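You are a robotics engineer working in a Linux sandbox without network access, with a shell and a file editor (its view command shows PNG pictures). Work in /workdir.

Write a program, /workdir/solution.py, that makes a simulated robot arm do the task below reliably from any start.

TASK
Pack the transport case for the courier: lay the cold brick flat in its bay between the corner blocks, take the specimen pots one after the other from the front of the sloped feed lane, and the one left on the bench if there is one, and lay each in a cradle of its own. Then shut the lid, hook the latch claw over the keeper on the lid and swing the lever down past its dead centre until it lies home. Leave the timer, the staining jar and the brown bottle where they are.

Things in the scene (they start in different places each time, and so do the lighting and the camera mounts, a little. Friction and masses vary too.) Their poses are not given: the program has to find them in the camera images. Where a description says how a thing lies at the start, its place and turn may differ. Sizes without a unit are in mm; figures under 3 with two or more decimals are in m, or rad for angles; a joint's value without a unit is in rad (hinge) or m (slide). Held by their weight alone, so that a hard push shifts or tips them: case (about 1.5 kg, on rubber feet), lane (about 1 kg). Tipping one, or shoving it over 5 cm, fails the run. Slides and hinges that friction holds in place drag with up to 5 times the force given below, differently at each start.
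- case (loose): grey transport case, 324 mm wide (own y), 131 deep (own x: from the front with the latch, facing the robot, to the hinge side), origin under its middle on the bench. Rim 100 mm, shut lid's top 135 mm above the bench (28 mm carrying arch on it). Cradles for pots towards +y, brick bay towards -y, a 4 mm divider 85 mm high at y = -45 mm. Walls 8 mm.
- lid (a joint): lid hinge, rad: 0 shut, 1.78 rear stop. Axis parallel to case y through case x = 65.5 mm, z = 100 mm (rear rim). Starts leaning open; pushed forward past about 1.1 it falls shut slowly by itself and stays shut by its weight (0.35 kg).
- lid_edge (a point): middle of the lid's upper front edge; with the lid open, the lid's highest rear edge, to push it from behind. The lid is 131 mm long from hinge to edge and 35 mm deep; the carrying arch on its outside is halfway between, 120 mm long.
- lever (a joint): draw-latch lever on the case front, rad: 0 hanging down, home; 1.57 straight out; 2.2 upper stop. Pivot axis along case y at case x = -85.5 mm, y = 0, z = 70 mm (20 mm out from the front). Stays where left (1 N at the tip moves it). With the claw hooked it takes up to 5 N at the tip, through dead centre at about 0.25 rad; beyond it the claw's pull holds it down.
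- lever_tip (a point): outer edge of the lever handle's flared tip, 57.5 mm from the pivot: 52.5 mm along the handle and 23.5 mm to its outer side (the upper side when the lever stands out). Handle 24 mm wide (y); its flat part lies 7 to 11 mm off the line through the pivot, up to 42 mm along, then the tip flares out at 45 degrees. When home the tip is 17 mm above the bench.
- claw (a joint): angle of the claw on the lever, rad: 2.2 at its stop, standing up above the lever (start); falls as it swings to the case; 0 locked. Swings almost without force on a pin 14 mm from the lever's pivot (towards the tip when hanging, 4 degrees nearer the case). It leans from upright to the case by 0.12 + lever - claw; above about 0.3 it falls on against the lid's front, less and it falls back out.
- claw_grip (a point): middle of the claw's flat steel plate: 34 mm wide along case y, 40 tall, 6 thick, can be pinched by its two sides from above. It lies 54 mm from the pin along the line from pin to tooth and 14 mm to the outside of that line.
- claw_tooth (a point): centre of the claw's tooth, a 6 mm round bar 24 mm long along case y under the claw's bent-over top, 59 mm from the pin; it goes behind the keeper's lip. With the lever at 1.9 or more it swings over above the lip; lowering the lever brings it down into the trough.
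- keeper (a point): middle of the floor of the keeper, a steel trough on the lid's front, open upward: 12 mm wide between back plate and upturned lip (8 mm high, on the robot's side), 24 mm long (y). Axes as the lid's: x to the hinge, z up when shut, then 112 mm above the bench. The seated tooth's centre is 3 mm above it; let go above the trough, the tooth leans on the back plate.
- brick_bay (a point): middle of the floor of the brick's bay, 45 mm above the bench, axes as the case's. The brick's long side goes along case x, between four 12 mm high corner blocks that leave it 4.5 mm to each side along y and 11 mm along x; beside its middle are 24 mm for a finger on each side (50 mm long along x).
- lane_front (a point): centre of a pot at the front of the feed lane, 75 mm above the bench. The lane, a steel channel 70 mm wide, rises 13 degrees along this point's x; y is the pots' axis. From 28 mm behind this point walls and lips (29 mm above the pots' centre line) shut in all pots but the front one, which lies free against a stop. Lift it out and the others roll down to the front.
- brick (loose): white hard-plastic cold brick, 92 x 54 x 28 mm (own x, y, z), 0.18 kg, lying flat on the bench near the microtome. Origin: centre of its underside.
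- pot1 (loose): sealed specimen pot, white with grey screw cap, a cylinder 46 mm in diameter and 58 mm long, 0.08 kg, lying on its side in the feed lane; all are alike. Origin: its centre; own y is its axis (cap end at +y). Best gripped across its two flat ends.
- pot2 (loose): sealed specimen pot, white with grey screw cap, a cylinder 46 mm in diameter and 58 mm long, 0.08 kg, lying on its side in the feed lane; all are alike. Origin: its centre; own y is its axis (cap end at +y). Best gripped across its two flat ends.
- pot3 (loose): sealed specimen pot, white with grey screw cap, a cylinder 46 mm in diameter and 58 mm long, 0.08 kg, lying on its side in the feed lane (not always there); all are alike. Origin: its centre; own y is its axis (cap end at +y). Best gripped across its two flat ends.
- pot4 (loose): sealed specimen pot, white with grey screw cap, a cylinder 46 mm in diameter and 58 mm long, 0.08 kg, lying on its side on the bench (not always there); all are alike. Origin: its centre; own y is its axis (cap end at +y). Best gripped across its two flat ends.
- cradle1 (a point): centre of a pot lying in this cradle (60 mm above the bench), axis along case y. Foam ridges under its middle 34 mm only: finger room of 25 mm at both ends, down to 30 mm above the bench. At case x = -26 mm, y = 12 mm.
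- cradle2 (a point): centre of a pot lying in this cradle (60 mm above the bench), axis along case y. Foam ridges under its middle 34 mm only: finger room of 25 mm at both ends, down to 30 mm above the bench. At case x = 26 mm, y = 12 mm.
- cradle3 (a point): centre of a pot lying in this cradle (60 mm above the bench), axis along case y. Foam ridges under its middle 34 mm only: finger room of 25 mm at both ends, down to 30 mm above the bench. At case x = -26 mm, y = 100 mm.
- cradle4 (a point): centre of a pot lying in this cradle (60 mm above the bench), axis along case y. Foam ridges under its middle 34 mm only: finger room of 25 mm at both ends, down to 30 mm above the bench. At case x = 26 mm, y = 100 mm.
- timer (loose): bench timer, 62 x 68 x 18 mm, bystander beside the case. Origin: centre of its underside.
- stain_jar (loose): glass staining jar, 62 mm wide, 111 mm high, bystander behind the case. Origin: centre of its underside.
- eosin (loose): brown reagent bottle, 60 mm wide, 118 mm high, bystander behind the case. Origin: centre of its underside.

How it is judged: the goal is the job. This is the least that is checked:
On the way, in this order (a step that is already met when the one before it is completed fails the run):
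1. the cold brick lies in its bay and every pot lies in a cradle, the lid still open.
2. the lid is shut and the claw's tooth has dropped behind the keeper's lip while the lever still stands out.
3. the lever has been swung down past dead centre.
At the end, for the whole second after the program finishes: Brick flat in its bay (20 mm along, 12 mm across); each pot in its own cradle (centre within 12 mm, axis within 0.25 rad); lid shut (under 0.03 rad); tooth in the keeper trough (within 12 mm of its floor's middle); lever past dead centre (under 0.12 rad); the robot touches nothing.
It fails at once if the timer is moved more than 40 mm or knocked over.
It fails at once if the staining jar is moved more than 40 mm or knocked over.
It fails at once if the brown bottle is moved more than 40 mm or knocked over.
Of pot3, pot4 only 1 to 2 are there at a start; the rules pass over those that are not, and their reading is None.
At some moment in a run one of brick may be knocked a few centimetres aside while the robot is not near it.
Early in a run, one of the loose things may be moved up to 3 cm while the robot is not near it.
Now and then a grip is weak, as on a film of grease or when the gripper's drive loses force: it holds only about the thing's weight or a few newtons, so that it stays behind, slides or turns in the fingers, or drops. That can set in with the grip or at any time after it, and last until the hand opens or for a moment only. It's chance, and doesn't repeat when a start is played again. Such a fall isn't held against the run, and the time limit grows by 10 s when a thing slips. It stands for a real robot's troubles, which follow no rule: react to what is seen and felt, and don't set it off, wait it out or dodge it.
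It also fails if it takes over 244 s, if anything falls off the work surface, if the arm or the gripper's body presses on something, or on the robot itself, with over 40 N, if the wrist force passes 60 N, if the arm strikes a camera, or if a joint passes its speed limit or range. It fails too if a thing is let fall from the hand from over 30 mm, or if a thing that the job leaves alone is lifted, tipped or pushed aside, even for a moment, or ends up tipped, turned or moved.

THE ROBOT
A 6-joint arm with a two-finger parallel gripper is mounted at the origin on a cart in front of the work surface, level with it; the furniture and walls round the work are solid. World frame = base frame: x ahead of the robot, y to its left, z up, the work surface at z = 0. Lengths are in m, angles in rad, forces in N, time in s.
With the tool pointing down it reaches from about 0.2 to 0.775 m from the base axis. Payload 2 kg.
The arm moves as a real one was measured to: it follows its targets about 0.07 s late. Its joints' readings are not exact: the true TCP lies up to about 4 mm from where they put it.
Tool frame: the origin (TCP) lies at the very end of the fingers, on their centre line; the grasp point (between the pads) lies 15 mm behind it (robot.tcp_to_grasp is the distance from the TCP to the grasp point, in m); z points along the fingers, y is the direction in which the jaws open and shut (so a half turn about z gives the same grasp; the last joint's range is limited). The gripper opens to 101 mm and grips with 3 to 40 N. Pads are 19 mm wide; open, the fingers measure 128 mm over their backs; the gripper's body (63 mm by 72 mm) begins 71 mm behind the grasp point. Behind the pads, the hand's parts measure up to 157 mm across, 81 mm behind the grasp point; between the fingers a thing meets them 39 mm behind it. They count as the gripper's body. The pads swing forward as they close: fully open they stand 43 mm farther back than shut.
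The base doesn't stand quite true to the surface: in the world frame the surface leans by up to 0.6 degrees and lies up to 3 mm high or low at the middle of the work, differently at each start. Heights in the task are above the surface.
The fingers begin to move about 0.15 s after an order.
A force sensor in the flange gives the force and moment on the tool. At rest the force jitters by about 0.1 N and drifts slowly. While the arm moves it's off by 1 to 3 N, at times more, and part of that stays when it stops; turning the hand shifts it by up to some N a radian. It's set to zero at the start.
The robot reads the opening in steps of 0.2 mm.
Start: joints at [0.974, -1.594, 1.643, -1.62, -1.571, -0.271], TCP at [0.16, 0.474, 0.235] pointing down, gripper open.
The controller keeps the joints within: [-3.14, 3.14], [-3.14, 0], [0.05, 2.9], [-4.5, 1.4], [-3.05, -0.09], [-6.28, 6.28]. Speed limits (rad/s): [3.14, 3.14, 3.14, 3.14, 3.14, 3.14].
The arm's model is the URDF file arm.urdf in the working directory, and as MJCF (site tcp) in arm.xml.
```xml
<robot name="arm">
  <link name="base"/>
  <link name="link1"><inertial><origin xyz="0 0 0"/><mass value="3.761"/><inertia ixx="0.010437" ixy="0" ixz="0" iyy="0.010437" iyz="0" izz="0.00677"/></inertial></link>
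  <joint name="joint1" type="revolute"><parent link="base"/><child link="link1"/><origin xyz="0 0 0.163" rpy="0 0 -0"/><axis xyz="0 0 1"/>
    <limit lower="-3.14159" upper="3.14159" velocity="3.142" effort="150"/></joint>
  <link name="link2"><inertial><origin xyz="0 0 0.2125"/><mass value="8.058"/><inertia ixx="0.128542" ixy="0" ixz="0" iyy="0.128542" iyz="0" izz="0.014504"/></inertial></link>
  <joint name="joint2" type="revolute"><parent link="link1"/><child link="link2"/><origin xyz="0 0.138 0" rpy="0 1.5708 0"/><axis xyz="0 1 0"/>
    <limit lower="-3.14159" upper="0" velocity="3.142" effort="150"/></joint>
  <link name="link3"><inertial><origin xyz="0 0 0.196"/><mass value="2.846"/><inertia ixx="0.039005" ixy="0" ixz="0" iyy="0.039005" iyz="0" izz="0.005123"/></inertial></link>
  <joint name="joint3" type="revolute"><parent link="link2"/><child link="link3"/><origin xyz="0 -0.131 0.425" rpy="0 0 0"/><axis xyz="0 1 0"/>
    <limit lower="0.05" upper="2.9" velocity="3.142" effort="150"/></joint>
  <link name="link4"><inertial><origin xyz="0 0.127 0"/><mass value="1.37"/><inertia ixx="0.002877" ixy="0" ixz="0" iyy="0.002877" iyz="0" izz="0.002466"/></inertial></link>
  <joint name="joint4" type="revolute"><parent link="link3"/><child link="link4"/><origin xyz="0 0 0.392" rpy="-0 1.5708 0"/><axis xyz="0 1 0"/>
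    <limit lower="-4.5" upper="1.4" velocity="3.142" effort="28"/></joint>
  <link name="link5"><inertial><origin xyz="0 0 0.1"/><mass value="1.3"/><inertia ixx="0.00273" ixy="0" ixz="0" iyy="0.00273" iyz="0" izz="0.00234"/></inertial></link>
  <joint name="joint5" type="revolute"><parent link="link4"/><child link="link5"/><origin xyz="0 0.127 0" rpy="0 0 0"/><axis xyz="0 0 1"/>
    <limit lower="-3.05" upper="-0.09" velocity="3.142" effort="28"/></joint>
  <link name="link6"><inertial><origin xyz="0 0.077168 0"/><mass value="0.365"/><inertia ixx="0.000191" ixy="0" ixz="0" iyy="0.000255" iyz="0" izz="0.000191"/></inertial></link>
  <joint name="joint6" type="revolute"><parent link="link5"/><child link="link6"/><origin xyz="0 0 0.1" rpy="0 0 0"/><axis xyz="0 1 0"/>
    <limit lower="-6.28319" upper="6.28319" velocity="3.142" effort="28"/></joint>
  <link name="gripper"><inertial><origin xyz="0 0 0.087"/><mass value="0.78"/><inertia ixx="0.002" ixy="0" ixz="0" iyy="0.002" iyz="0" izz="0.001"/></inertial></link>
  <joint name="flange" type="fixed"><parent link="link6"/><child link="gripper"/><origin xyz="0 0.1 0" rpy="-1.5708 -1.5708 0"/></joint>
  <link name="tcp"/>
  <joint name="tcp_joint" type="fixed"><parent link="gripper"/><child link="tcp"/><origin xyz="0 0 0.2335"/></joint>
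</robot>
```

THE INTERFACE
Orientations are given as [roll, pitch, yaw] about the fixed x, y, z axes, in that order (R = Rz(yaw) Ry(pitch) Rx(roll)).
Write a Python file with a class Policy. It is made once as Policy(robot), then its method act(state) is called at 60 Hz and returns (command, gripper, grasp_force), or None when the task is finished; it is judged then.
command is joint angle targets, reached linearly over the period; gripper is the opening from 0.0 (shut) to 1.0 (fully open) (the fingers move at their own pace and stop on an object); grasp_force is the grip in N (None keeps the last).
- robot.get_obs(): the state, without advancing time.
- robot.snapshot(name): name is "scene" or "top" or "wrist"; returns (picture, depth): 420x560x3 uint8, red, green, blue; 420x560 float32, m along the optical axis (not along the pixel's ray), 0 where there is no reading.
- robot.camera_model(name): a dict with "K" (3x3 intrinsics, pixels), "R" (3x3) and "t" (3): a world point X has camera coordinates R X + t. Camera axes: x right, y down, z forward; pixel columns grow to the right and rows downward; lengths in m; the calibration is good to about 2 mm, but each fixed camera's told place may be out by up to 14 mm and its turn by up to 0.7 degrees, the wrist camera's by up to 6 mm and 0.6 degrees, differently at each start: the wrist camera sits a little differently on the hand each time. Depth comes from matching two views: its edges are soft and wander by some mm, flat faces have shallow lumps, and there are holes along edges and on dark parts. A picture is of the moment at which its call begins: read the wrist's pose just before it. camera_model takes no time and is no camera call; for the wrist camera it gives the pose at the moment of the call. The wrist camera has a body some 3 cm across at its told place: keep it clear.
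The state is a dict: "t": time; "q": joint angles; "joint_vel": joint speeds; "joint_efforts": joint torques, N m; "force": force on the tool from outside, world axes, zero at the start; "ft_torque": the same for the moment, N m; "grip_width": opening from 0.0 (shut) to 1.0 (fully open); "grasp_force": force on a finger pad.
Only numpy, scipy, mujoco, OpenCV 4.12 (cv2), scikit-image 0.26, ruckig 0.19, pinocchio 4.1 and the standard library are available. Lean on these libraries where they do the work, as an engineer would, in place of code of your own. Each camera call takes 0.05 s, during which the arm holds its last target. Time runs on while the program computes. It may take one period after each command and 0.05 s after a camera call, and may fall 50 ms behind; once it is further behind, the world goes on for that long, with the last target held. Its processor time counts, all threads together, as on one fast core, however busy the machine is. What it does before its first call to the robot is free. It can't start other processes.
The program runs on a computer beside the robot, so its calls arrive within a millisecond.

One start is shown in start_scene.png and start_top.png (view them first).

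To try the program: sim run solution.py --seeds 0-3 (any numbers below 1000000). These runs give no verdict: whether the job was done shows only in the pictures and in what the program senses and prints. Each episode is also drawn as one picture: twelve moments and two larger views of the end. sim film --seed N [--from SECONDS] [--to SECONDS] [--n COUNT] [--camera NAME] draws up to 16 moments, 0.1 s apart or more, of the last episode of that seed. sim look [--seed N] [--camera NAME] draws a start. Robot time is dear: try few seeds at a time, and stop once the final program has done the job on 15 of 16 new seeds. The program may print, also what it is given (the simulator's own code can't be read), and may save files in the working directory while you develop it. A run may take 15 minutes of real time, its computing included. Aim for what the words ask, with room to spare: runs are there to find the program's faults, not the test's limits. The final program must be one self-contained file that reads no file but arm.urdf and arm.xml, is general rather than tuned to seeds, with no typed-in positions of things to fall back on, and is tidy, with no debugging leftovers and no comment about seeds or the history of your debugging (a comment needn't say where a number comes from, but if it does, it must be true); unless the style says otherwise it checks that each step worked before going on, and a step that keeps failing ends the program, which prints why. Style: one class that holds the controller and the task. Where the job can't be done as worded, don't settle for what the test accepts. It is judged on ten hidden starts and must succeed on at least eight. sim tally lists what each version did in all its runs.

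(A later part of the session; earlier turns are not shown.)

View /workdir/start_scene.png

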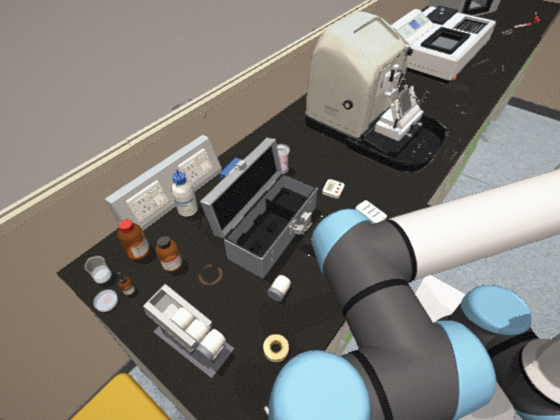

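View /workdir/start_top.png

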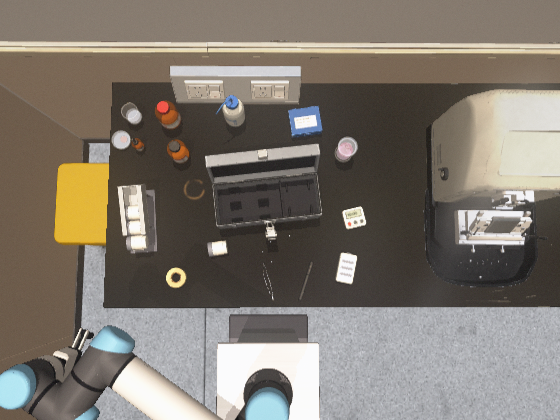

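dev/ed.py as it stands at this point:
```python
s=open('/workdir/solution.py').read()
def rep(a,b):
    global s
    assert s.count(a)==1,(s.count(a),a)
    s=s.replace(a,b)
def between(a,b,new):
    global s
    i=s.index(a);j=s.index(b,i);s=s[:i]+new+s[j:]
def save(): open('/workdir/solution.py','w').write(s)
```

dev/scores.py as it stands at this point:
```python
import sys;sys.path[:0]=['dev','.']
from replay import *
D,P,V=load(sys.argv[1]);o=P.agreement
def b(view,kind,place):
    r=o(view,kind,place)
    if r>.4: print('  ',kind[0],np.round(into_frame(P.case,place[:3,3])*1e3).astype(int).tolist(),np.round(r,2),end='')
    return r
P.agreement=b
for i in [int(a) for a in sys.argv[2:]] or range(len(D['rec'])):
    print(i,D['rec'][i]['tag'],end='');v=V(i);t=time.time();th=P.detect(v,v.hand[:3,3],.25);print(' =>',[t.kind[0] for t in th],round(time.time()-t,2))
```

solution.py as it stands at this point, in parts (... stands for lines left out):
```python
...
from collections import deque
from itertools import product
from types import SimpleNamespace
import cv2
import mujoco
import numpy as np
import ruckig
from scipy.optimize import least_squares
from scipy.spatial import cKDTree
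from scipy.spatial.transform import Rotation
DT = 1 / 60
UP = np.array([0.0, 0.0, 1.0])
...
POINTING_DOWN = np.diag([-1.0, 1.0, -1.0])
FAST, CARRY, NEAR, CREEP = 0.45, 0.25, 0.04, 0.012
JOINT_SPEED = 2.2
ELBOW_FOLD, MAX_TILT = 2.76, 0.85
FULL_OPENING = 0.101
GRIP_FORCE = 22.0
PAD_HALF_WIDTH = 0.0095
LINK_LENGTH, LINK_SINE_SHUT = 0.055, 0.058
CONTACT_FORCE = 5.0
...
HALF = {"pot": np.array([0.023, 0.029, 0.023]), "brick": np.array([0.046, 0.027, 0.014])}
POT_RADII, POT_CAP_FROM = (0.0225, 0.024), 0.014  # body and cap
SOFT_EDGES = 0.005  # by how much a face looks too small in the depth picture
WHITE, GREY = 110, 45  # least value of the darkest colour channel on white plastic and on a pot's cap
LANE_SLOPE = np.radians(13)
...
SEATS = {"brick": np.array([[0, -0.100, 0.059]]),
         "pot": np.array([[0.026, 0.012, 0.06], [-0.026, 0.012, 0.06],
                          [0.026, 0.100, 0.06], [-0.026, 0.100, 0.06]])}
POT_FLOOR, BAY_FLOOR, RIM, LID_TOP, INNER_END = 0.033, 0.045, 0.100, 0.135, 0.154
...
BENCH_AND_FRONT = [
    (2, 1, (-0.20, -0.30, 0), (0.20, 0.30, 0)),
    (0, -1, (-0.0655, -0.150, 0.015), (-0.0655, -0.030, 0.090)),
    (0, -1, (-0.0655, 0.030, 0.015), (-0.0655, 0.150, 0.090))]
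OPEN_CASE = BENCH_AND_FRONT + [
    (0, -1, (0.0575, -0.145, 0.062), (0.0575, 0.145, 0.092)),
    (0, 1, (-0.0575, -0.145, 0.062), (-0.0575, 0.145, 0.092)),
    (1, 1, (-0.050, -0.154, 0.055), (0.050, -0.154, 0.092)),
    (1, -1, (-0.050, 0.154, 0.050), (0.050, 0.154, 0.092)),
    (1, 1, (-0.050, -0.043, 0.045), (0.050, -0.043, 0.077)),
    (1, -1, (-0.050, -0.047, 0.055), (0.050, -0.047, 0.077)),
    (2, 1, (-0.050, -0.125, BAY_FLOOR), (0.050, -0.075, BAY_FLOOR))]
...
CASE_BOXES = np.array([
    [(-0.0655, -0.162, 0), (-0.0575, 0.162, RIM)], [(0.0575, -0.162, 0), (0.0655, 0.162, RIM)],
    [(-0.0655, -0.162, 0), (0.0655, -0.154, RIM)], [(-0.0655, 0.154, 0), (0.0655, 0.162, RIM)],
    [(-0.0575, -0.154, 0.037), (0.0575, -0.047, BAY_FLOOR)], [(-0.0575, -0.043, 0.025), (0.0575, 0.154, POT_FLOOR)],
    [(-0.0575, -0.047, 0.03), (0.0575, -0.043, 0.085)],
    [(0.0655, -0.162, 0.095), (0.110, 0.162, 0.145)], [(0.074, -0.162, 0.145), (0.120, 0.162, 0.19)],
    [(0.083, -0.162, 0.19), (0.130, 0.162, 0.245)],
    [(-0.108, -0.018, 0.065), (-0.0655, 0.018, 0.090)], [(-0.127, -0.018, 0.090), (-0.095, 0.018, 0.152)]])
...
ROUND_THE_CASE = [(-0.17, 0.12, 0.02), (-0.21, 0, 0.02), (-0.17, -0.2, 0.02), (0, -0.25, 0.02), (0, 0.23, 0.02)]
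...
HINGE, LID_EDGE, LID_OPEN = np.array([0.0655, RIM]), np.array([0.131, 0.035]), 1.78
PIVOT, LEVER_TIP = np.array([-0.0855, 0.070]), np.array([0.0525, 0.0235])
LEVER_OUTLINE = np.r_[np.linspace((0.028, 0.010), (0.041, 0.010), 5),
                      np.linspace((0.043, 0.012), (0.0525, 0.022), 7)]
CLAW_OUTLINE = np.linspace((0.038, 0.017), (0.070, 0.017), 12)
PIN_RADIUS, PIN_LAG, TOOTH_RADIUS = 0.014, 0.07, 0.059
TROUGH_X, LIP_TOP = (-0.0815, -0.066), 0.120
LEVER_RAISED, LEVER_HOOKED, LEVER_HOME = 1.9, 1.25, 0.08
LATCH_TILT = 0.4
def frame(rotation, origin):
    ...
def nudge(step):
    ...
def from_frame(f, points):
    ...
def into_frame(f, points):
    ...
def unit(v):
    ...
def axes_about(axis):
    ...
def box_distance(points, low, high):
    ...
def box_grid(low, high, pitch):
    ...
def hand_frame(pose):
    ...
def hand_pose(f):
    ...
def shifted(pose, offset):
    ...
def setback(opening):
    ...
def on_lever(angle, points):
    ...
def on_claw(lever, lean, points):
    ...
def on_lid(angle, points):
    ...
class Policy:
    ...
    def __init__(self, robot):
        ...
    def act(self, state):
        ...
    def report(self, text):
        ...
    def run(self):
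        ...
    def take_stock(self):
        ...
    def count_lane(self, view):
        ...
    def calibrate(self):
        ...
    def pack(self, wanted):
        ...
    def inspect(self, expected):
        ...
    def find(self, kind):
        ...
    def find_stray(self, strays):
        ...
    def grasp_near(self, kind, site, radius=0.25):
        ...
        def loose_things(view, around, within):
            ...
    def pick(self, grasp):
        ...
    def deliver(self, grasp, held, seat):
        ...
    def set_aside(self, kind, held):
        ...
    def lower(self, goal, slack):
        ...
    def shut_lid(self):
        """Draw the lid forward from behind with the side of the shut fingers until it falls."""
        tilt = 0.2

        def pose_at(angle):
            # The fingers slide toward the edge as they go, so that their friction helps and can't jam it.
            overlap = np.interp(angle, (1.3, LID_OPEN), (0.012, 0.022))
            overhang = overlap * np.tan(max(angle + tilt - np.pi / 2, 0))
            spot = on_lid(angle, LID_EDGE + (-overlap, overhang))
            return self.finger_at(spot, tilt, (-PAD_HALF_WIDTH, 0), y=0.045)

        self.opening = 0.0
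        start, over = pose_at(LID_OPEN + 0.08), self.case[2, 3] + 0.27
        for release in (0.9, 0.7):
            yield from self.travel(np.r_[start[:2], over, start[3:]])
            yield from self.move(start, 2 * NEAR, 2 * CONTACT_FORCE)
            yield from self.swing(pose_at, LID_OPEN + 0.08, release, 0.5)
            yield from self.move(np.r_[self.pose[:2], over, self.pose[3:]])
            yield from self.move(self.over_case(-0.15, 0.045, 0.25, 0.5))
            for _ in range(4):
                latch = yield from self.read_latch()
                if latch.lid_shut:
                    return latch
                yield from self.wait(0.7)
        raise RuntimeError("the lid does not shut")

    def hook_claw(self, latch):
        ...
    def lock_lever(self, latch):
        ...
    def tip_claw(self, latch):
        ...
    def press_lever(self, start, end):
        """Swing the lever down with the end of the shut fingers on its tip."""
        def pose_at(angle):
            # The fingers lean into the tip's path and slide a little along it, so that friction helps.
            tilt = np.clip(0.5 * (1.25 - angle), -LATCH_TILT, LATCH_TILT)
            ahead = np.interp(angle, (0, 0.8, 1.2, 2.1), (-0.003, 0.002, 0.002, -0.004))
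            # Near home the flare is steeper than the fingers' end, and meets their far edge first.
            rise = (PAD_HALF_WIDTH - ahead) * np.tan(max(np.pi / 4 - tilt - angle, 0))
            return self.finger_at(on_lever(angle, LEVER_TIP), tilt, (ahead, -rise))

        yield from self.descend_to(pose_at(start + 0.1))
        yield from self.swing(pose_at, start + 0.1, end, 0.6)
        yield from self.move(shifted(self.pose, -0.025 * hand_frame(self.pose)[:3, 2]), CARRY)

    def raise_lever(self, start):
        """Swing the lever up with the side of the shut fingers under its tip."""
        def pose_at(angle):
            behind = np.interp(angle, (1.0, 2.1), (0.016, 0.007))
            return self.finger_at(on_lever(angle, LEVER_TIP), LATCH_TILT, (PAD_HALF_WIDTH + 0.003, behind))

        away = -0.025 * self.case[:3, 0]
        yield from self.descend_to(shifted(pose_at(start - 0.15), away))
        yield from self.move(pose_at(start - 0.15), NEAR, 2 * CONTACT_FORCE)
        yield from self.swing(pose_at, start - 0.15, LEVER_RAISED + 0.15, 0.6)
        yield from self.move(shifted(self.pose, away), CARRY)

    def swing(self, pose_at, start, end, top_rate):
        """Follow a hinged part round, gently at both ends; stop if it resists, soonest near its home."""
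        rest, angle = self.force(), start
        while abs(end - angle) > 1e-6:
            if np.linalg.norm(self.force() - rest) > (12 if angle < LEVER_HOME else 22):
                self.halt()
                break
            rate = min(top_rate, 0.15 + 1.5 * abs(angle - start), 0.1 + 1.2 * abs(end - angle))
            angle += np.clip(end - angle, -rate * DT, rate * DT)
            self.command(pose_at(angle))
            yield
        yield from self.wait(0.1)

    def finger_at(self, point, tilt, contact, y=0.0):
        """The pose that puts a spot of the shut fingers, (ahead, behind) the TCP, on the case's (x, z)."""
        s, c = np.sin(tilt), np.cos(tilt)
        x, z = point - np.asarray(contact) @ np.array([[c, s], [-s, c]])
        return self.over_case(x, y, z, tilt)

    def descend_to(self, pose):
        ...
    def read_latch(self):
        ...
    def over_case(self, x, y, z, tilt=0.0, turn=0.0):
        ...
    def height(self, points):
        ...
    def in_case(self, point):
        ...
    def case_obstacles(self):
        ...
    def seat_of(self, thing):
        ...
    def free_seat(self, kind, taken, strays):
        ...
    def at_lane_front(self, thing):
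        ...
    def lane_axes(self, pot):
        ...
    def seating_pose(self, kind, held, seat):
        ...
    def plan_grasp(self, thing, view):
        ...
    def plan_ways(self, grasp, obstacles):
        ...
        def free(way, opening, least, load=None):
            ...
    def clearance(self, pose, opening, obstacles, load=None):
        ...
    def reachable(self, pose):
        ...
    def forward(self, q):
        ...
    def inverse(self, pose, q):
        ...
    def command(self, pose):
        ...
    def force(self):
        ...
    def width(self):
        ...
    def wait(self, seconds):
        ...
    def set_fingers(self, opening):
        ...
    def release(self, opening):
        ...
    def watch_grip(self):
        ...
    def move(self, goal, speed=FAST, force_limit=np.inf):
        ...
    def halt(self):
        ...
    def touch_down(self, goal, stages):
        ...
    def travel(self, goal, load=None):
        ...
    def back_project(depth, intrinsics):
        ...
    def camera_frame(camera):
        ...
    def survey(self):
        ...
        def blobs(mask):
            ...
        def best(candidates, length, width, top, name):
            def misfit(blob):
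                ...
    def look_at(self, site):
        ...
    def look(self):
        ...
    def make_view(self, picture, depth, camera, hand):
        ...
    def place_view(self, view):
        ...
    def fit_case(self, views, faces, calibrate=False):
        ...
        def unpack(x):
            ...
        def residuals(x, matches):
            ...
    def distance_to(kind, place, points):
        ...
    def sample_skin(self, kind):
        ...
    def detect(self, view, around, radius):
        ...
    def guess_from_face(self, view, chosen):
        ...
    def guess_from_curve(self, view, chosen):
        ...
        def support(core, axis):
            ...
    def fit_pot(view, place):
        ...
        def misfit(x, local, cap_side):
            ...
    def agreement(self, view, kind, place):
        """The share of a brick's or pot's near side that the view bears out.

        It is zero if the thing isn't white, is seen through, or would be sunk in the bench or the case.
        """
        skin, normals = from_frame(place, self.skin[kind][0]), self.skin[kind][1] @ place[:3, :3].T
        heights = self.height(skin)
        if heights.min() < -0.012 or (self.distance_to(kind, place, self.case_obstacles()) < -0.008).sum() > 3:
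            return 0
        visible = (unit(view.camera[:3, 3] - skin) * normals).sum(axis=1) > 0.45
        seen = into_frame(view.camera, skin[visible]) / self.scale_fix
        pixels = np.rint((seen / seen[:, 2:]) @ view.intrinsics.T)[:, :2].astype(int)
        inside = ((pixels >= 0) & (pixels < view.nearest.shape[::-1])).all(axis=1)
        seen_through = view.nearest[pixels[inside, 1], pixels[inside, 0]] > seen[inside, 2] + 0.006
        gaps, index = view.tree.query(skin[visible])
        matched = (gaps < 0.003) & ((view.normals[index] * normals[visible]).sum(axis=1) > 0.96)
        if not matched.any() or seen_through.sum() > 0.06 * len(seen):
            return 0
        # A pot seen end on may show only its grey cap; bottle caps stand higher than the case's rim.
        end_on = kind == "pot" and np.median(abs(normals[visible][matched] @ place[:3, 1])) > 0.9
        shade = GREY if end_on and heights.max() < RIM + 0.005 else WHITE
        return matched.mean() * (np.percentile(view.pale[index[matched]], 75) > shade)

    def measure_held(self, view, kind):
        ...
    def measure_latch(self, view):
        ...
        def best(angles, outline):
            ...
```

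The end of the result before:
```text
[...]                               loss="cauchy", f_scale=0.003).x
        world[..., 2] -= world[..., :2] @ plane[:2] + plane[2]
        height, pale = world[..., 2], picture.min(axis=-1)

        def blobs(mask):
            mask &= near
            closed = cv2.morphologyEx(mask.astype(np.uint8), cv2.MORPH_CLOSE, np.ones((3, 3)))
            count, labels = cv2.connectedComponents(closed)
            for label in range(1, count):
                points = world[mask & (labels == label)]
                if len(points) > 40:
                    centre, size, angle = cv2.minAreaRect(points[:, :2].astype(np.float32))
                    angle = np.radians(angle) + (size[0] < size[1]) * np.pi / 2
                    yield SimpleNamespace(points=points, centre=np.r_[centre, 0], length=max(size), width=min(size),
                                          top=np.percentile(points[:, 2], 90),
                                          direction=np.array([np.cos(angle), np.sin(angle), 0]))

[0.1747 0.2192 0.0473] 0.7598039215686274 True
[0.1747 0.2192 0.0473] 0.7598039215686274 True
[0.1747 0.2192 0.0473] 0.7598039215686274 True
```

```bash
cd /workdir; cat > dev/ed16.py <<'E'
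from ed import *
between('''        # A pot seen end on''','''        return matched.mean() *''','''        shade = WHITE
        if kind == "pot":
            on_end = abs(normals[visible][matched] @ place[:3, 1]) > 0.9
            # A standing pot shows its upper end, which a bottle's label does not.
            if abs(place[2, 1]) > 0.8 and on_end.sum() < 20:
                return 0
            # Seen end on it may show only its grey cap; the bottles' caps stand higher than the case's rim.
            if on_end.mean() > 0.5 and heights.max() < RIM + 0.005:
                shade = GREY
''')
save()
E
python3 dev/ed16.py; python3 dev/scores.py data/r_2211477.pkl 20; python3 dev/scores.py data/r_2210959.pkl 20 24 25 28; python3 dev/scores.py data/r_2203651.pkl 35 36 37
sim run solution.py --seeds 100-101 > a.log & sim run solution.py --seeds 102-103 > b.log & sim run solution.py --seeds 104-105 > c.log; wait; cat a.log b.log c.log
```

```text
20 pick 60.6   p [-131, 204, 20] 0.69   p [-131, 204, 20] 0.69   p [-67, 205, 32] 0.56 => ['p'] 0.32
20 pick 68.0   p [-142, 230, 34] 0.87 => ['p'] 0.24
24 look_at 86.2   p [-141, -251, 29] 0.97 => ['p'] 0.35
25 pick 90.2   p [-141, -252, 40] 0.97 => ['p'] 0.13
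28 look_at 100.9   p [-141, -249, 29] 0.96 => ['p'] 0.34
35 look_at 103.8   p [-93, -29, 29] 0.8   b [-1, -98, 59] 0.94 => ['b', 'p'] 0.21
36 look_at 105.0   p [-92, -29, 27] 0.66 => ['p'] 0.1
37 look_at 105.9   p [-95, -31, 28] 0.65   b [2, -97, 59] 0.94   p [27, 12, 59] 0.67 => ['b', 'p', 'p'] 0.2
seed 100: ran (129.68 s, 2.63 s of it while the program computed)
  peaks (forces smoothed over 0.04 s; joint_speed as a share of its limit): {'wrist_N': 12.66, 'joint_speed': 0.7}
  printed:
      14.9 s  wrist camera corrected by [-0.8 -4.4 -1.3] mm
      14.9 s  pots: 3 in the lane, 1 on the bench
      31.0 s  seated: 1 brick, 0 pots; lying wrong in the case: 0
      46.5 s  seated: 1 brick, 1 pots; lying wrong in the case: 0
      52.9 s  no proper grip on the pot
      68.8 s  seated: 1 brick, 2 pots; lying wrong in the case: 0
      84.1 s  seated: 1 brick, 3 pots; lying wrong in the case: 0
     100.3 s  seated: 1 brick, 4 pots; lying wrong in the case: 0
     100.3 s  all is packed
     108.4 s  lid shut, lever 2.02 rad, tooth at [-100.  134.] mm
     114.0 s  lid shut, lever 1.99 rad, tooth at [-72. 127.] mm
     121.0 s  lid shut, lever 1.26 rad, tooth at [-73. 118.] mm
     121.0 s  the tooth is behind the keeper's lip
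     128.3 s  lid shut, lever 0.03 rad, tooth at [-78. 115.] mm
     128.3 s  done: the case is packed, shut and latched
seed 101: ran (141.59 s, 3.09 s of it while the program computed)
  peaks (forces smoothed over 0.04 s; joint_speed as a share of its limit): {'wrist_N': 13.81, 'joint_speed': 0.69}
  printed:
      17.7 s  wrist camera corrected by [-1.9 -2.2  1. ] mm
      17.7 s  pots: 3 in the lane, 1 on the bench
      25.7 s  no proper grip on the brick
      42.3 s  seated: 1 brick, 0 pots; lying wrong in the case: 0
      48.6 s  no proper grip on the pot
      64.6 s  seated: 1 brick, 1 pots; lying wrong in the case: 0
      79.4 s  seated: 1 brick, 2 pots; lying wrong in the case: 0
      94.7 s  seated: 1 brick, 3 pots; lying wrong in the case: 0
     112.1 s  seated: 1 brick, 4 pots; lying wrong in the case: 0
     112.1 s  all is packed
     120.2 s  lid shut, lever 2.00 rad, tooth at [-100.  134.] mm
     125.9 s  lid shut, lever 2.01 rad, tooth at [-72. 128.] mm
     132.9 s  lid shut, lever 1.28 rad, tooth at [-73. 118.] mm
     132.9 s  the tooth is behind the keeper's lip
     140.2 s  lid shut, lever 0.04 rad, tooth at [-77. 115.] mm
     140.2 s  done: the case is packed, shut and latched
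seed 100 drawn, picture: /workdir/pics/film_43_100.png
seed 101 drawn, picture: /workdir/pics/film_43_101.png
2 run
seed 102: ran (135.6 s, 1.92 s of it while the program computed)
  peaks (forces smoothed over 0.04 s; joint_speed as a share of its limit): {'wrist_N': 12.5, 'joint_speed': 0.7}
  printed:
      14.9 s  wrist camera corrected by [-0.1  3.9 -4.4] mm
      14.9 s  pots: 3 in the lane, 1 on the bench
      30.8 s  seated: 1 brick, 0 pots; lying wrong in the case: 0
      46.2 s  seated: 1 brick, 1 pots; lying wrong in the case: 0
      61.0 s  seated: 1 brick, 2 pots; lying wrong in the case: 0
      76.3 s  seated: 1 brick, 3 pots; lying wrong in the case: 0
      93.0 s  seated: 1 brick, 4 pots; lying wrong in the case: 0
      93.0 s  all is packed
     101.1 s  lid open, lever 1.93 rad, tooth at [-106.  133.] mm
     102.3 s  lid open, lever 1.93 rad, tooth at [-105.  133.] mm
     103.4 s  lid open, lever 1.93 rad, tooth at [-106.  133.] mm
     104.6 s  lid open, lever 1.93 rad, tooth at [-105.  133.] mm
     114.1 s  lid shut, lever 1.92 rad, tooth at [-105.  133.] mm
     120.1 s  lid shut, lever 1.93 rad, tooth at [-72. 127.] mm
     126.9 s  lid shut, lever 1.27 rad, tooth at [-73. 118.] mm
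     126.9 s  the tooth is behind the keeper's lip
     134.2 s  lid shut, lever 0.03 rad, tooth at [-77. 115.] mm
     134.2 s  done: the case is packed, shut and latched
seed 103: ran (107.2 s, 1.75 s of it while the program computed)
  peaks (forces smoothed over 0.04 s; joint_speed as a share of its limit): {'wrist_N': 12.73, 'joint_speed': 0.7}
  printed:
      15.3 s  wrist camera corrected by [-4.  -2.  -1.8] mm
      15.3 s  pots: 2 in the lane, 1 on the bench
      31.8 s  seated: 1 brick, 0 pots; lying wrong in the case: 0
      46.8 s  seated: 1 brick, 1 pots; lying wrong in the case: 0
      61.1 s  seated: 1 brick, 2 pots; lying wrong in the case: 0
      77.6 s  seated: 1 brick, 3 pots; lying wrong in the case: 0
      77.6 s  all is packed
      85.8 s  lid shut, lever 1.94 rad, tooth at [-104.  133.] mm
      91.7 s  lid shut, lever 1.93 rad, tooth at [-72. 127.] mm
      98.5 s  lid shut, lever 1.27 rad, tooth at [-73. 118.] mm
      98.5 s  the tooth is behind the keeper's lip
     105.8 s  lid shut, lever 0.03 rad, tooth at [-77. 115.] mm
     105.8 s  done: the case is packed, shut and latched
seed 102 drawn, picture: /workdir/pics/film_44_102.png
seed 103 drawn, picture: /workdir/pics/film_44_103.png
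2 run
seed 104: ran (123.73 s, 2.23 s of it while the program computed)
  peaks (forces smoothed over 0.04 s; joint_speed as a share of its limit): {'wrist_N': 11.29, 'joint_speed': 0.7}
  printed:
      15.3 s  wrist camera corrected by [ 0.7 -3.4  0.1] mm
      15.3 s  pots: 3 in the lane, 1 on the bench
      32.0 s  seated: 1 brick, 0 pots; lying wrong in the case: 0
      47.5 s  seated: 1 brick, 1 pots; lying wrong in the case: 0
      62.2 s  seated: 1 brick, 2 pots; lying wrong in the case: 0
      77.5 s  seated: 1 brick, 3 pots; lying wrong in the case: 0
      94.1 s  seated: 1 brick, 4 pots; lying wrong in the case: 0
      94.1 s  all is packed
     102.2 s  lid shut, lever 1.98 rad, tooth at [-103.  134.] mm
     108.0 s  lid shut, lever 1.96 rad, tooth at [-72. 127.] mm
     115.0 s  lid shut, lever 1.29 rad, tooth at [-73. 118.] mm
     115.0 s  the tooth is behind the keeper's lip
     122.4 s  lid shut, lever 0.03 rad, tooth at [-77. 115.] mm
     122.4 s  done: the case is packed, shut and latched
seed 105: ran (107.17 s, 1.56 s of it while the program computed)
  peaks (forces smoothed over 0.04 s; joint_speed as a share of its limit): {'wrist_N': 12.33, 'joint_speed': 0.7}
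  printed:
      16.3 s  wrist camera corrected by [-6.3  0.7  0.9] mm
      16.3 s  pots: 3 in the lane, 0 on the bench
      32.0 s  seated: 1 brick, 0 pots; lying wrong in the case: 0
      47.1 s  seated: 1 brick, 1 pots; lying wrong in the case: 0
      61.6 s  seated: 1 brick, 2 pots; lying wrong in the case: 0
      76.7 s  seated: 1 brick, 3 pots; lying wrong in the case: 0
      76.7 s  all is packed
      84.8 s  lid open, lever 2.02 rad, tooth at [-99. 134.] mm
      86.0 s  lid shut, lever 2.02 rad, tooth at [-98. 134.] mm
      91.5 s  lid shut, lever 2.02 rad, tooth at [-72. 128.] mm
      98.5 s  lid shut, lever 1.27 rad, tooth at [-73. 118.] mm
      98.5 s  the tooth is behind the keeper's lip
     105.8 s  lid shut, lever 0.03 rad, tooth at [-78. 115.] mm
     105.8 s  done: the case is packed, shut and latched
seed 104 drawn, picture: /workdir/pics/film_42_104.png
seed 105 drawn, picture: /workdir/pics/film_42_105.png
2 run
```

```bash
cd /workdir; sim film --seed 102 --from 96 --to 113 --n 16 --camera scene; sim film --seed 100 --from 50.5 --to 54 --n 8 --camera wrist; sim film --seed 101 --from 23.2 --to 26.7 --n 8 --camera wrist; sim film --seed 101 --from 46.2 --to 49.7 --n 8 --camera wrist; ls -t pics | head -5
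```

```text
picture: /workdir/pics/part_1_102.png
picture: /workdir/pics/part_2_100.png
picture: /workdir/pics/part_3_101.png
picture: /workdir/pics/part_4_101.png
part_4_101.png
part_3_101.png
part_2_100.png
part_1_102.png
film_43_101.png
```

View /workdir/pics/part_1_102.png

```bash
cd /workdir; python3 -c "
import cv2,numpy as np
cv2.imwrite('m.png',np.vstack([cv2.imread('pics/'+n) for n in ('part_2_100.png','part_3_101.png','part_4_101.png')]))"
```

View /workdir/m.png

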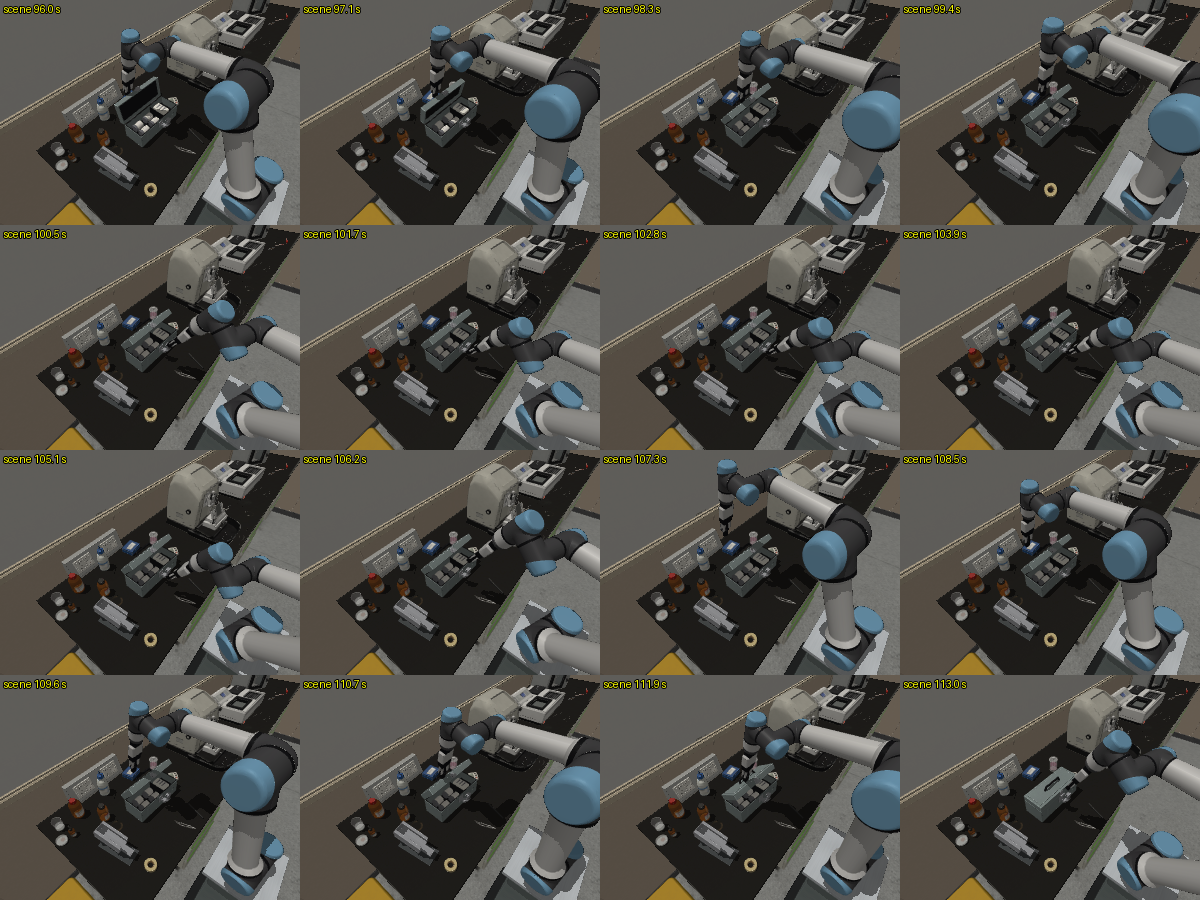

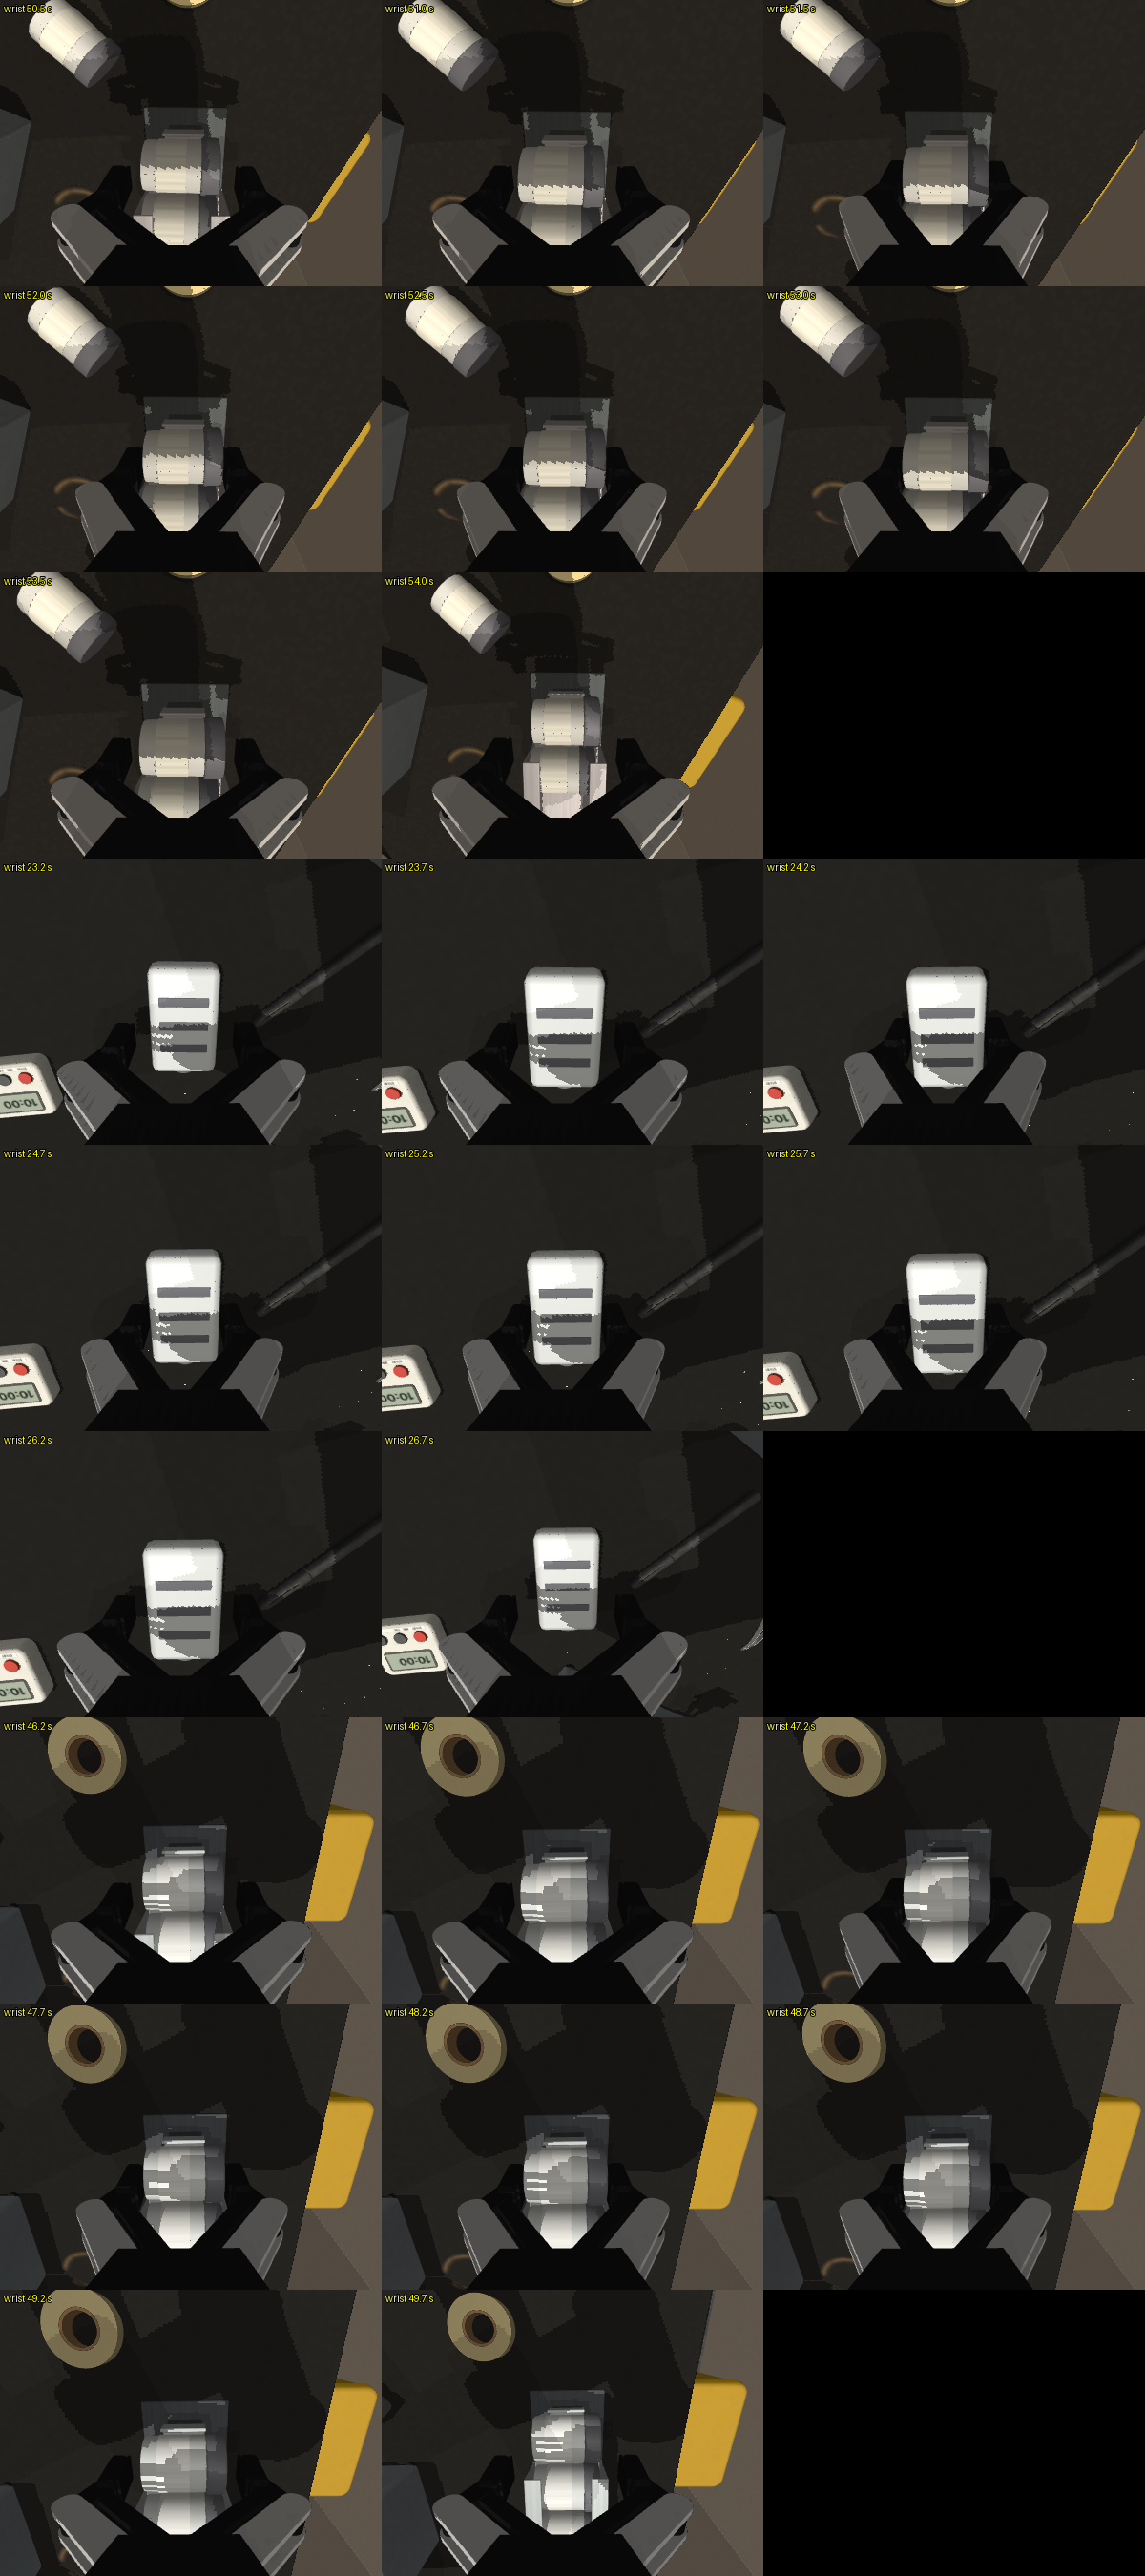

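```bash
cd /workdir; cat > dev/ed17.py <<'E'
from ed import *
rep('''"""Draw the lid forward from behind with the side of the shut fingers until it falls."""''','''"""Draw the lid forward from behind with shut fingers and follow it down, as its hinge may be stiff."""''')
rep('for release in (0.9, 0.7):','for end in (0.15, -0.02):')
rep('self.swing(pose_at, LID_OPEN + 0.08, release, 0.5)','self.swing(pose_at, LID_OPEN + 0.08, end, 12)')
rep('''        yield from self.swing(pose_at, start + 0.1, end, 0.6)
''','''        nearly_home = max(end, 0.12)
        if (yield from self.swing(pose_at, start + 0.1, nearly_home, 22)) and end < nearly_home:
            yield from self.swing(pose_at, nearly_home, end, 7)
''')
rep('LEVER_RAISED + 0.15, 0.6)','LEVER_RAISED + 0.15, 22)')
between('''    def swing(self''','''    def finger_at''','''    def swing(self, pose_at, start, end, force_limit):
        """Follow a hinged part round, gently at both ends; False if the force limit cut it short."""
        rest, angle = self.force(), start
        while abs(end - angle) > 1e-6:
            rate = min(0.55, 0.12 + 1.5 * abs(angle - start), 0.1 + 1.2 * abs(end - angle))
            angle += np.clip(end - angle, -rate * DT, rate * DT)
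            self.command(pose_at(angle))
            yield
            if np.linalg.norm(self.force() - rest) > force_limit:
                self.halt()
                return False
        yield from self.wait(0.1)
        return True

''')
save()
E
python3 dev/ed17.py; awk 'length>120{print FILENAME": "FNR}' solution.py
sim run solution.py --seeds 102 > a.log & sim run solution.py --seeds 200-201 > b.log & sim run solution.py --seeds 202-203 > c.log; wait; cat a.log b.log c.log | grep -v "seated: 1 brick.*: 0$\|corrected\|printed"
```

```text
seed 102: ran (132.19 s, 1.99 s of it while the program computed)
  peaks (forces smoothed over 0.04 s; joint_speed as a share of its limit): {'wrist_N': 10.85, 'joint_speed': 0.7}
      14.8 s  pots: 3 in the lane, 1 on the bench
      67.2 s  no proper grip on the pot
     100.1 s  all is packed
     109.7 s  lid shut, lever 1.93 rad, tooth at [-105.  133.] mm
     115.7 s  lid shut, lever 1.92 rad, tooth at [-72. 126.] mm
     122.6 s  lid shut, lever 1.27 rad, tooth at [-73. 118.] mm
     122.6 s  the tooth is behind the keeper's lip
     130.8 s  lid shut, lever 0.03 rad, tooth at [-77. 115.] mm
     130.8 s  done: the case is packed, shut and latched
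seed 102 drawn, picture: /workdir/pics/film_49_102.png
1 run
seed 200: ran (125.01 s, 2.23 s of it while the program computed)
  peaks (forces smoothed over 0.04 s; joint_speed as a share of its limit): {'wrist_N': 13.51, 'joint_speed': 0.7}
      15.0 s  pots: 3 in the lane, 1 on the bench
      93.2 s  all is packed
     102.8 s  lid shut, lever 2.11 rad, tooth at [-93. 135.] mm
     108.1 s  lid shut, lever 2.10 rad, tooth at [-72. 129.] mm
     115.3 s  lid shut, lever 1.29 rad, tooth at [-73. 118.] mm
     115.3 s  the tooth is behind the keeper's lip
     123.7 s  lid shut, lever 0.03 rad, tooth at [-77. 115.] mm
     123.7 s  done: the case is packed, shut and latched
seed 201: ran (111.67 s, 1.55 s of it while the program computed)
  peaks (forces smoothed over 0.04 s; joint_speed as a share of its limit): {'wrist_N': 10.92, 'joint_speed': 0.67}
      16.1 s  pots: 3 in the lane, 0 on the bench
      79.7 s  all is packed
      89.3 s  lid shut, lever 1.98 rad, tooth at [-102.  134.] mm
      95.0 s  lid shut, lever 1.99 rad, tooth at [-72. 127.] mm
     102.1 s  lid shut, lever 1.27 rad, tooth at [-73. 118.] mm
     102.1 s  the tooth is behind the keeper's lip
     110.3 s  lid shut, lever 0.02 rad, tooth at [-77. 115.] mm
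     110.3 s  done: the case is packed, shut and latched
seed 200 drawn, picture: /workdir/pics/film_47_200.png
seed 201 drawn, picture: /workdir/pics/film_47_201.png
2 run
seed 202: ran (117.65 s, 2.03 s of it while the program computed)
  peaks (forces smoothed over 0.04 s; joint_speed as a share of its limit): {'wrist_N': 10.71, 'joint_speed': 0.7}
      15.2 s  pots: 2 in the lane, 1 on the bench
      22.4 s  no proper grip on the brick
      85.5 s  all is packed
      95.1 s  lid shut, lever 1.90 rad, tooth at [-106.  132.] mm
     101.1 s  lid shut, lever 1.91 rad, tooth at [-72. 126.] mm
     108.0 s  lid shut, lever 1.28 rad, tooth at [-73. 118.] mm
     108.0 s  the tooth is behind the keeper's lip
     116.3 s  lid shut, lever 0.03 rad, tooth at [-78. 115.] mm
     116.3 s  done: the case is packed, shut and latched
seed 203: ran (111.67 s, 1.68 s of it while the program computed)
  peaks (forces smoothed over 0.04 s; joint_speed as a share of its limit): {'wrist_N': 11.1, 'joint_speed': 0.66}
      15.9 s  pots: 3 in the lane, 0 on the bench
      79.8 s  all is packed
      89.4 s  lid shut, lever 2.06 rad, tooth at [-97. 135.] mm
      94.9 s  lid shut, lever 2.04 rad, tooth at [-72. 128.] mm
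     102.1 s  lid shut, lever 1.27 rad, tooth at [-73. 118.] mm
     102.1 s  the tooth is behind the keeper's lip
     110.3 s  lid shut, lever 0.03 rad, tooth at [-77. 115.] mm
     110.3 s  done: the case is packed, shut and latched
seed 202 drawn, picture: /workdir/pics/film_48_202.png
seed 203 drawn, picture: /workdir/pics/film_48_203.png
2 run
```

```bash
cd /workdir; sim run solution.py --seeds 204-207 > a.log & sim run solution.py --seeds 208-211 > b.log & sim run solution.py --seeds 212-215 > c.log; wait; cat a.log b.log c.log | grep -v "corrected\|printed\|behind the keeper\|all is packed\|drawn\|lever 1.2" | awk '/seated: 1 brick.*: 0$/{last=$0;next} /lid/{if(last){print last;last=""}} {print}'
```

```text
seed 204: ran (107.82 s, 1.72 s of it while the program computed)
  peaks (forces smoothed over 0.04 s; joint_speed as a share of its limit): {'wrist_N': 11.61, 'joint_speed': 0.7}
      15.8 s  pots: 3 in the lane, 0 on the bench
      75.9 s  seated: 1 brick, 3 pots; lying wrong in the case: 0
      85.5 s  lid shut, lever 2.06 rad, tooth at [-97. 135.] mm
      91.0 s  lid shut, lever 2.06 rad, tooth at [-72. 129.] mm
     106.5 s  lid shut, lever 0.03 rad, tooth at [-77. 115.] mm
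     106.5 s  done: the case is packed, shut and latched
seed 205: ran (123.94 s, 2.06 s of it while the program computed)
  peaks (forces smoothed over 0.04 s; joint_speed as a share of its limit): {'wrist_N': 12.86, 'joint_speed': 0.7}
      15.3 s  pots: 3 in the lane, 1 on the bench
      91.8 s  seated: 1 brick, 4 pots; lying wrong in the case: 0
     101.4 s  lid shut, lever 1.92 rad, tooth at [-105.  133.] mm
     107.4 s  lid shut, lever 1.91 rad, tooth at [-72. 126.] mm
     122.6 s  lid shut, lever 0.02 rad, tooth at [-78. 115.] mm
     122.6 s  done: the case is packed, shut and latched
seed 206: ran (109.93 s, 1.82 s of it while the program computed)
  peaks (forces smoothed over 0.04 s; joint_speed as a share of its limit): {'wrist_N': 10.87, 'joint_speed': 0.7}
      16.1 s  pots: 3 in the lane, 0 on the bench
      77.9 s  seated: 1 brick, 3 pots; lying wrong in the case: 0
      87.6 s  lid shut, lever 2.00 rad, tooth at [-100.  134.] mm
      93.2 s  lid shut, lever 2.01 rad, tooth at [-72. 128.] mm
     108.6 s  lid shut, lever 0.04 rad, tooth at [-77. 115.] mm
     108.6 s  done: the case is packed, shut and latched
seed 207: ran (133.44 s, 1.93 s of it while the program computed)
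  peaks (forces smoothed over 0.04 s; joint_speed as a share of its limit): {'wrist_N': 10.22, 'joint_speed': 0.69}
      15.2 s  pots: 3 in the lane, 1 on the bench
      22.8 s  no proper grip on the brick
     101.3 s  seated: 1 brick, 4 pots; lying wrong in the case: 0
     110.9 s  lid shut, lever 1.95 rad, tooth at [-104.  133.] mm
     116.8 s  lid shut, lever 1.96 rad, tooth at [-72. 127.] mm
     132.1 s  lid shut, lever 0.03 rad, tooth at [-77. 115.] mm
     132.1 s  done: the case is packed, shut and latched
4 run
seed 208: ran (127.2 s, 2.25 s of it while the program computed)
  peaks (forces smoothed over 0.04 s; joint_speed as a share of its limit): {'wrist_N': 12.39, 'joint_speed': 0.69}
      15.4 s  pots: 3 in the lane, 1 on the bench
      95.3 s  seated: 1 brick, 4 pots; lying wrong in the case: 0
     104.9 s  lid shut, lever 2.05 rad, tooth at [-97. 135.] mm
     110.4 s  lid shut, lever 2.06 rad, tooth at [-72. 128.] mm
     125.8 s  lid shut, lever 0.03 rad, tooth at [-77. 115.] mm
     125.8 s  done: the case is packed, shut and latched
seed 209: ran (124.82 s, 1.93 s of it while the program computed)
  peaks (forces smoothed over 0.04 s; joint_speed as a share of its limit): {'wrist_N': 10.81, 'joint_speed': 0.7}
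      15.3 s  pots: 3 in the lane, 1 on the bench
      92.9 s  seated: 1 brick, 4 pots; lying wrong in the case: 0
     102.6 s  lid shut, lever 2.10 rad, tooth at [-94. 135.] mm
     107.9 s  lid shut, lever 2.09 rad, tooth at [-72. 129.] mm
     123.5 s  lid shut, lever 0.04 rad, tooth at [-78. 115.] mm
     123.5 s  done: the case is packed, shut and latched
seed 210: ran (108.73 s, 1.77 s of it while the program computed)
  peaks (forces smoothed over 0.04 s; joint_speed as a share of its limit): {'wrist_N': 11.87, 'joint_speed': 0.7}
      15.1 s  pots: 2 in the lane, 1 on the bench
      76.8 s  seated: 1 brick, 3 pots; lying wrong in the case: 0
      86.4 s  lid shut, lever 2.04 rad, tooth at [-98. 134.] mm
      92.0 s  lid shut, lever 2.05 rad, tooth at [-72. 128.] mm
     107.4 s  lid shut, lever 0.02 rad, tooth at [-78. 115.] mm
     107.4 s  done: the case is packed, shut and latched
seed 211: ran (134.11 s, 2.34 s of it while the program computed)
  peaks (forces smoothed over 0.04 s; joint_speed as a share of its limit): {'wrist_N': 10.23, 'joint_speed': 0.69}
      15.3 s  pots: 3 in the lane, 1 on the bench
      85.6 s  no proper grip on the pot
     102.0 s  seated: 1 brick, 4 pots; lying wrong in the case: 0
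     111.7 s  lid shut, lever 2.00 rad, tooth at [-102.  134.] mm
     117.4 s  lid shut, lever 2.00 rad, tooth at [-72. 128.] mm
     132.8 s  lid shut, lever 0.04 rad, tooth at [-77. 115.] mm
     132.8 s  done: the case is packed, shut and latched
4 run
seed 212: ran (114.47 s, 1.57 s of it while the program computed)
  peaks (forces smoothed over 0.04 s; joint_speed as a share of its limit): {'wrist_N': 10.98, 'joint_speed': 0.7}
      14.1 s  pots: 3 in the lane, 0 on the bench
      21.5 s  no proper grip on the brick
      82.7 s  seated: 1 brick, 3 pots; lying wrong in the case: 0
      92.2 s  lid shut, lever 2.04 rad, tooth at [-97. 134.] mm
      97.7 s  lid shut, lever 2.05 rad, tooth at [-72. 128.] mm
     113.1 s  lid shut, lever 0.04 rad, tooth at [-77. 115.] mm
     113.1 s  done: the case is packed, shut and latched
seed 213: ran (132.47 s, 2.05 s of it while the program computed)
  peaks (forces smoothed over 0.04 s; joint_speed as a share of its limit): {'wrist_N': 10.74, 'joint_speed': 0.69}
      15.3 s  pots: 3 in the lane, 1 on the bench
      67.9 s  no proper grip on the pot
     100.6 s  seated: 1 brick, 4 pots; lying wrong in the case: 0
     110.2 s  lid shut, lever 2.07 rad, tooth at [-96. 135.] mm
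     115.7 s  lid shut, lever 2.05 rad, tooth at [-72. 128.] mm
     131.1 s  lid shut, lever 0.03 rad, tooth at [-77. 115.] mm
     131.1 s  done: the case is packed, shut and latched
seed 214: ran (124.36 s, 1.77 s of it while the program computed)
  peaks (forces smoothed over 0.04 s; joint_speed as a share of its limit): {'wrist_N': 11.78, 'joint_speed': 0.7}
      15.1 s  pots: 3 in the lane, 1 on the bench
      92.3 s  seated: 1 brick, 4 pots; lying wrong in the case: 0
     102.0 s  lid shut, lever 2.00 rad, tooth at [-101.  134.] mm
     107.7 s  lid shut, lever 1.99 rad, tooth at [-72. 127.] mm
     123.0 s  lid shut, lever 0.03 rad, tooth at [-77. 115.] mm
     123.0 s  done: the case is packed, shut and latched
seed 215: ran (108.82 s, 1.68 s of it while the program computed)
  peaks (forces smoothed over 0.04 s; joint_speed as a share of its limit): {'wrist_N': 11.32, 'joint_speed': 0.7}
      14.9 s  pots: 2 in the lane, 1 on the bench
      76.9 s  seated: 1 brick, 3 pots; lying wrong in the case: 0
      86.5 s  lid shut, lever 2.04 rad, tooth at [-98. 134.] mm
      92.1 s  lid shut, lever 2.03 rad, tooth at [-72. 128.] mm
     107.5 s  lid shut, lever 0.03 rad, tooth at [-78. 115.] mm
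     107.5 s  done: the case is packed, shut and latched
4 run
```

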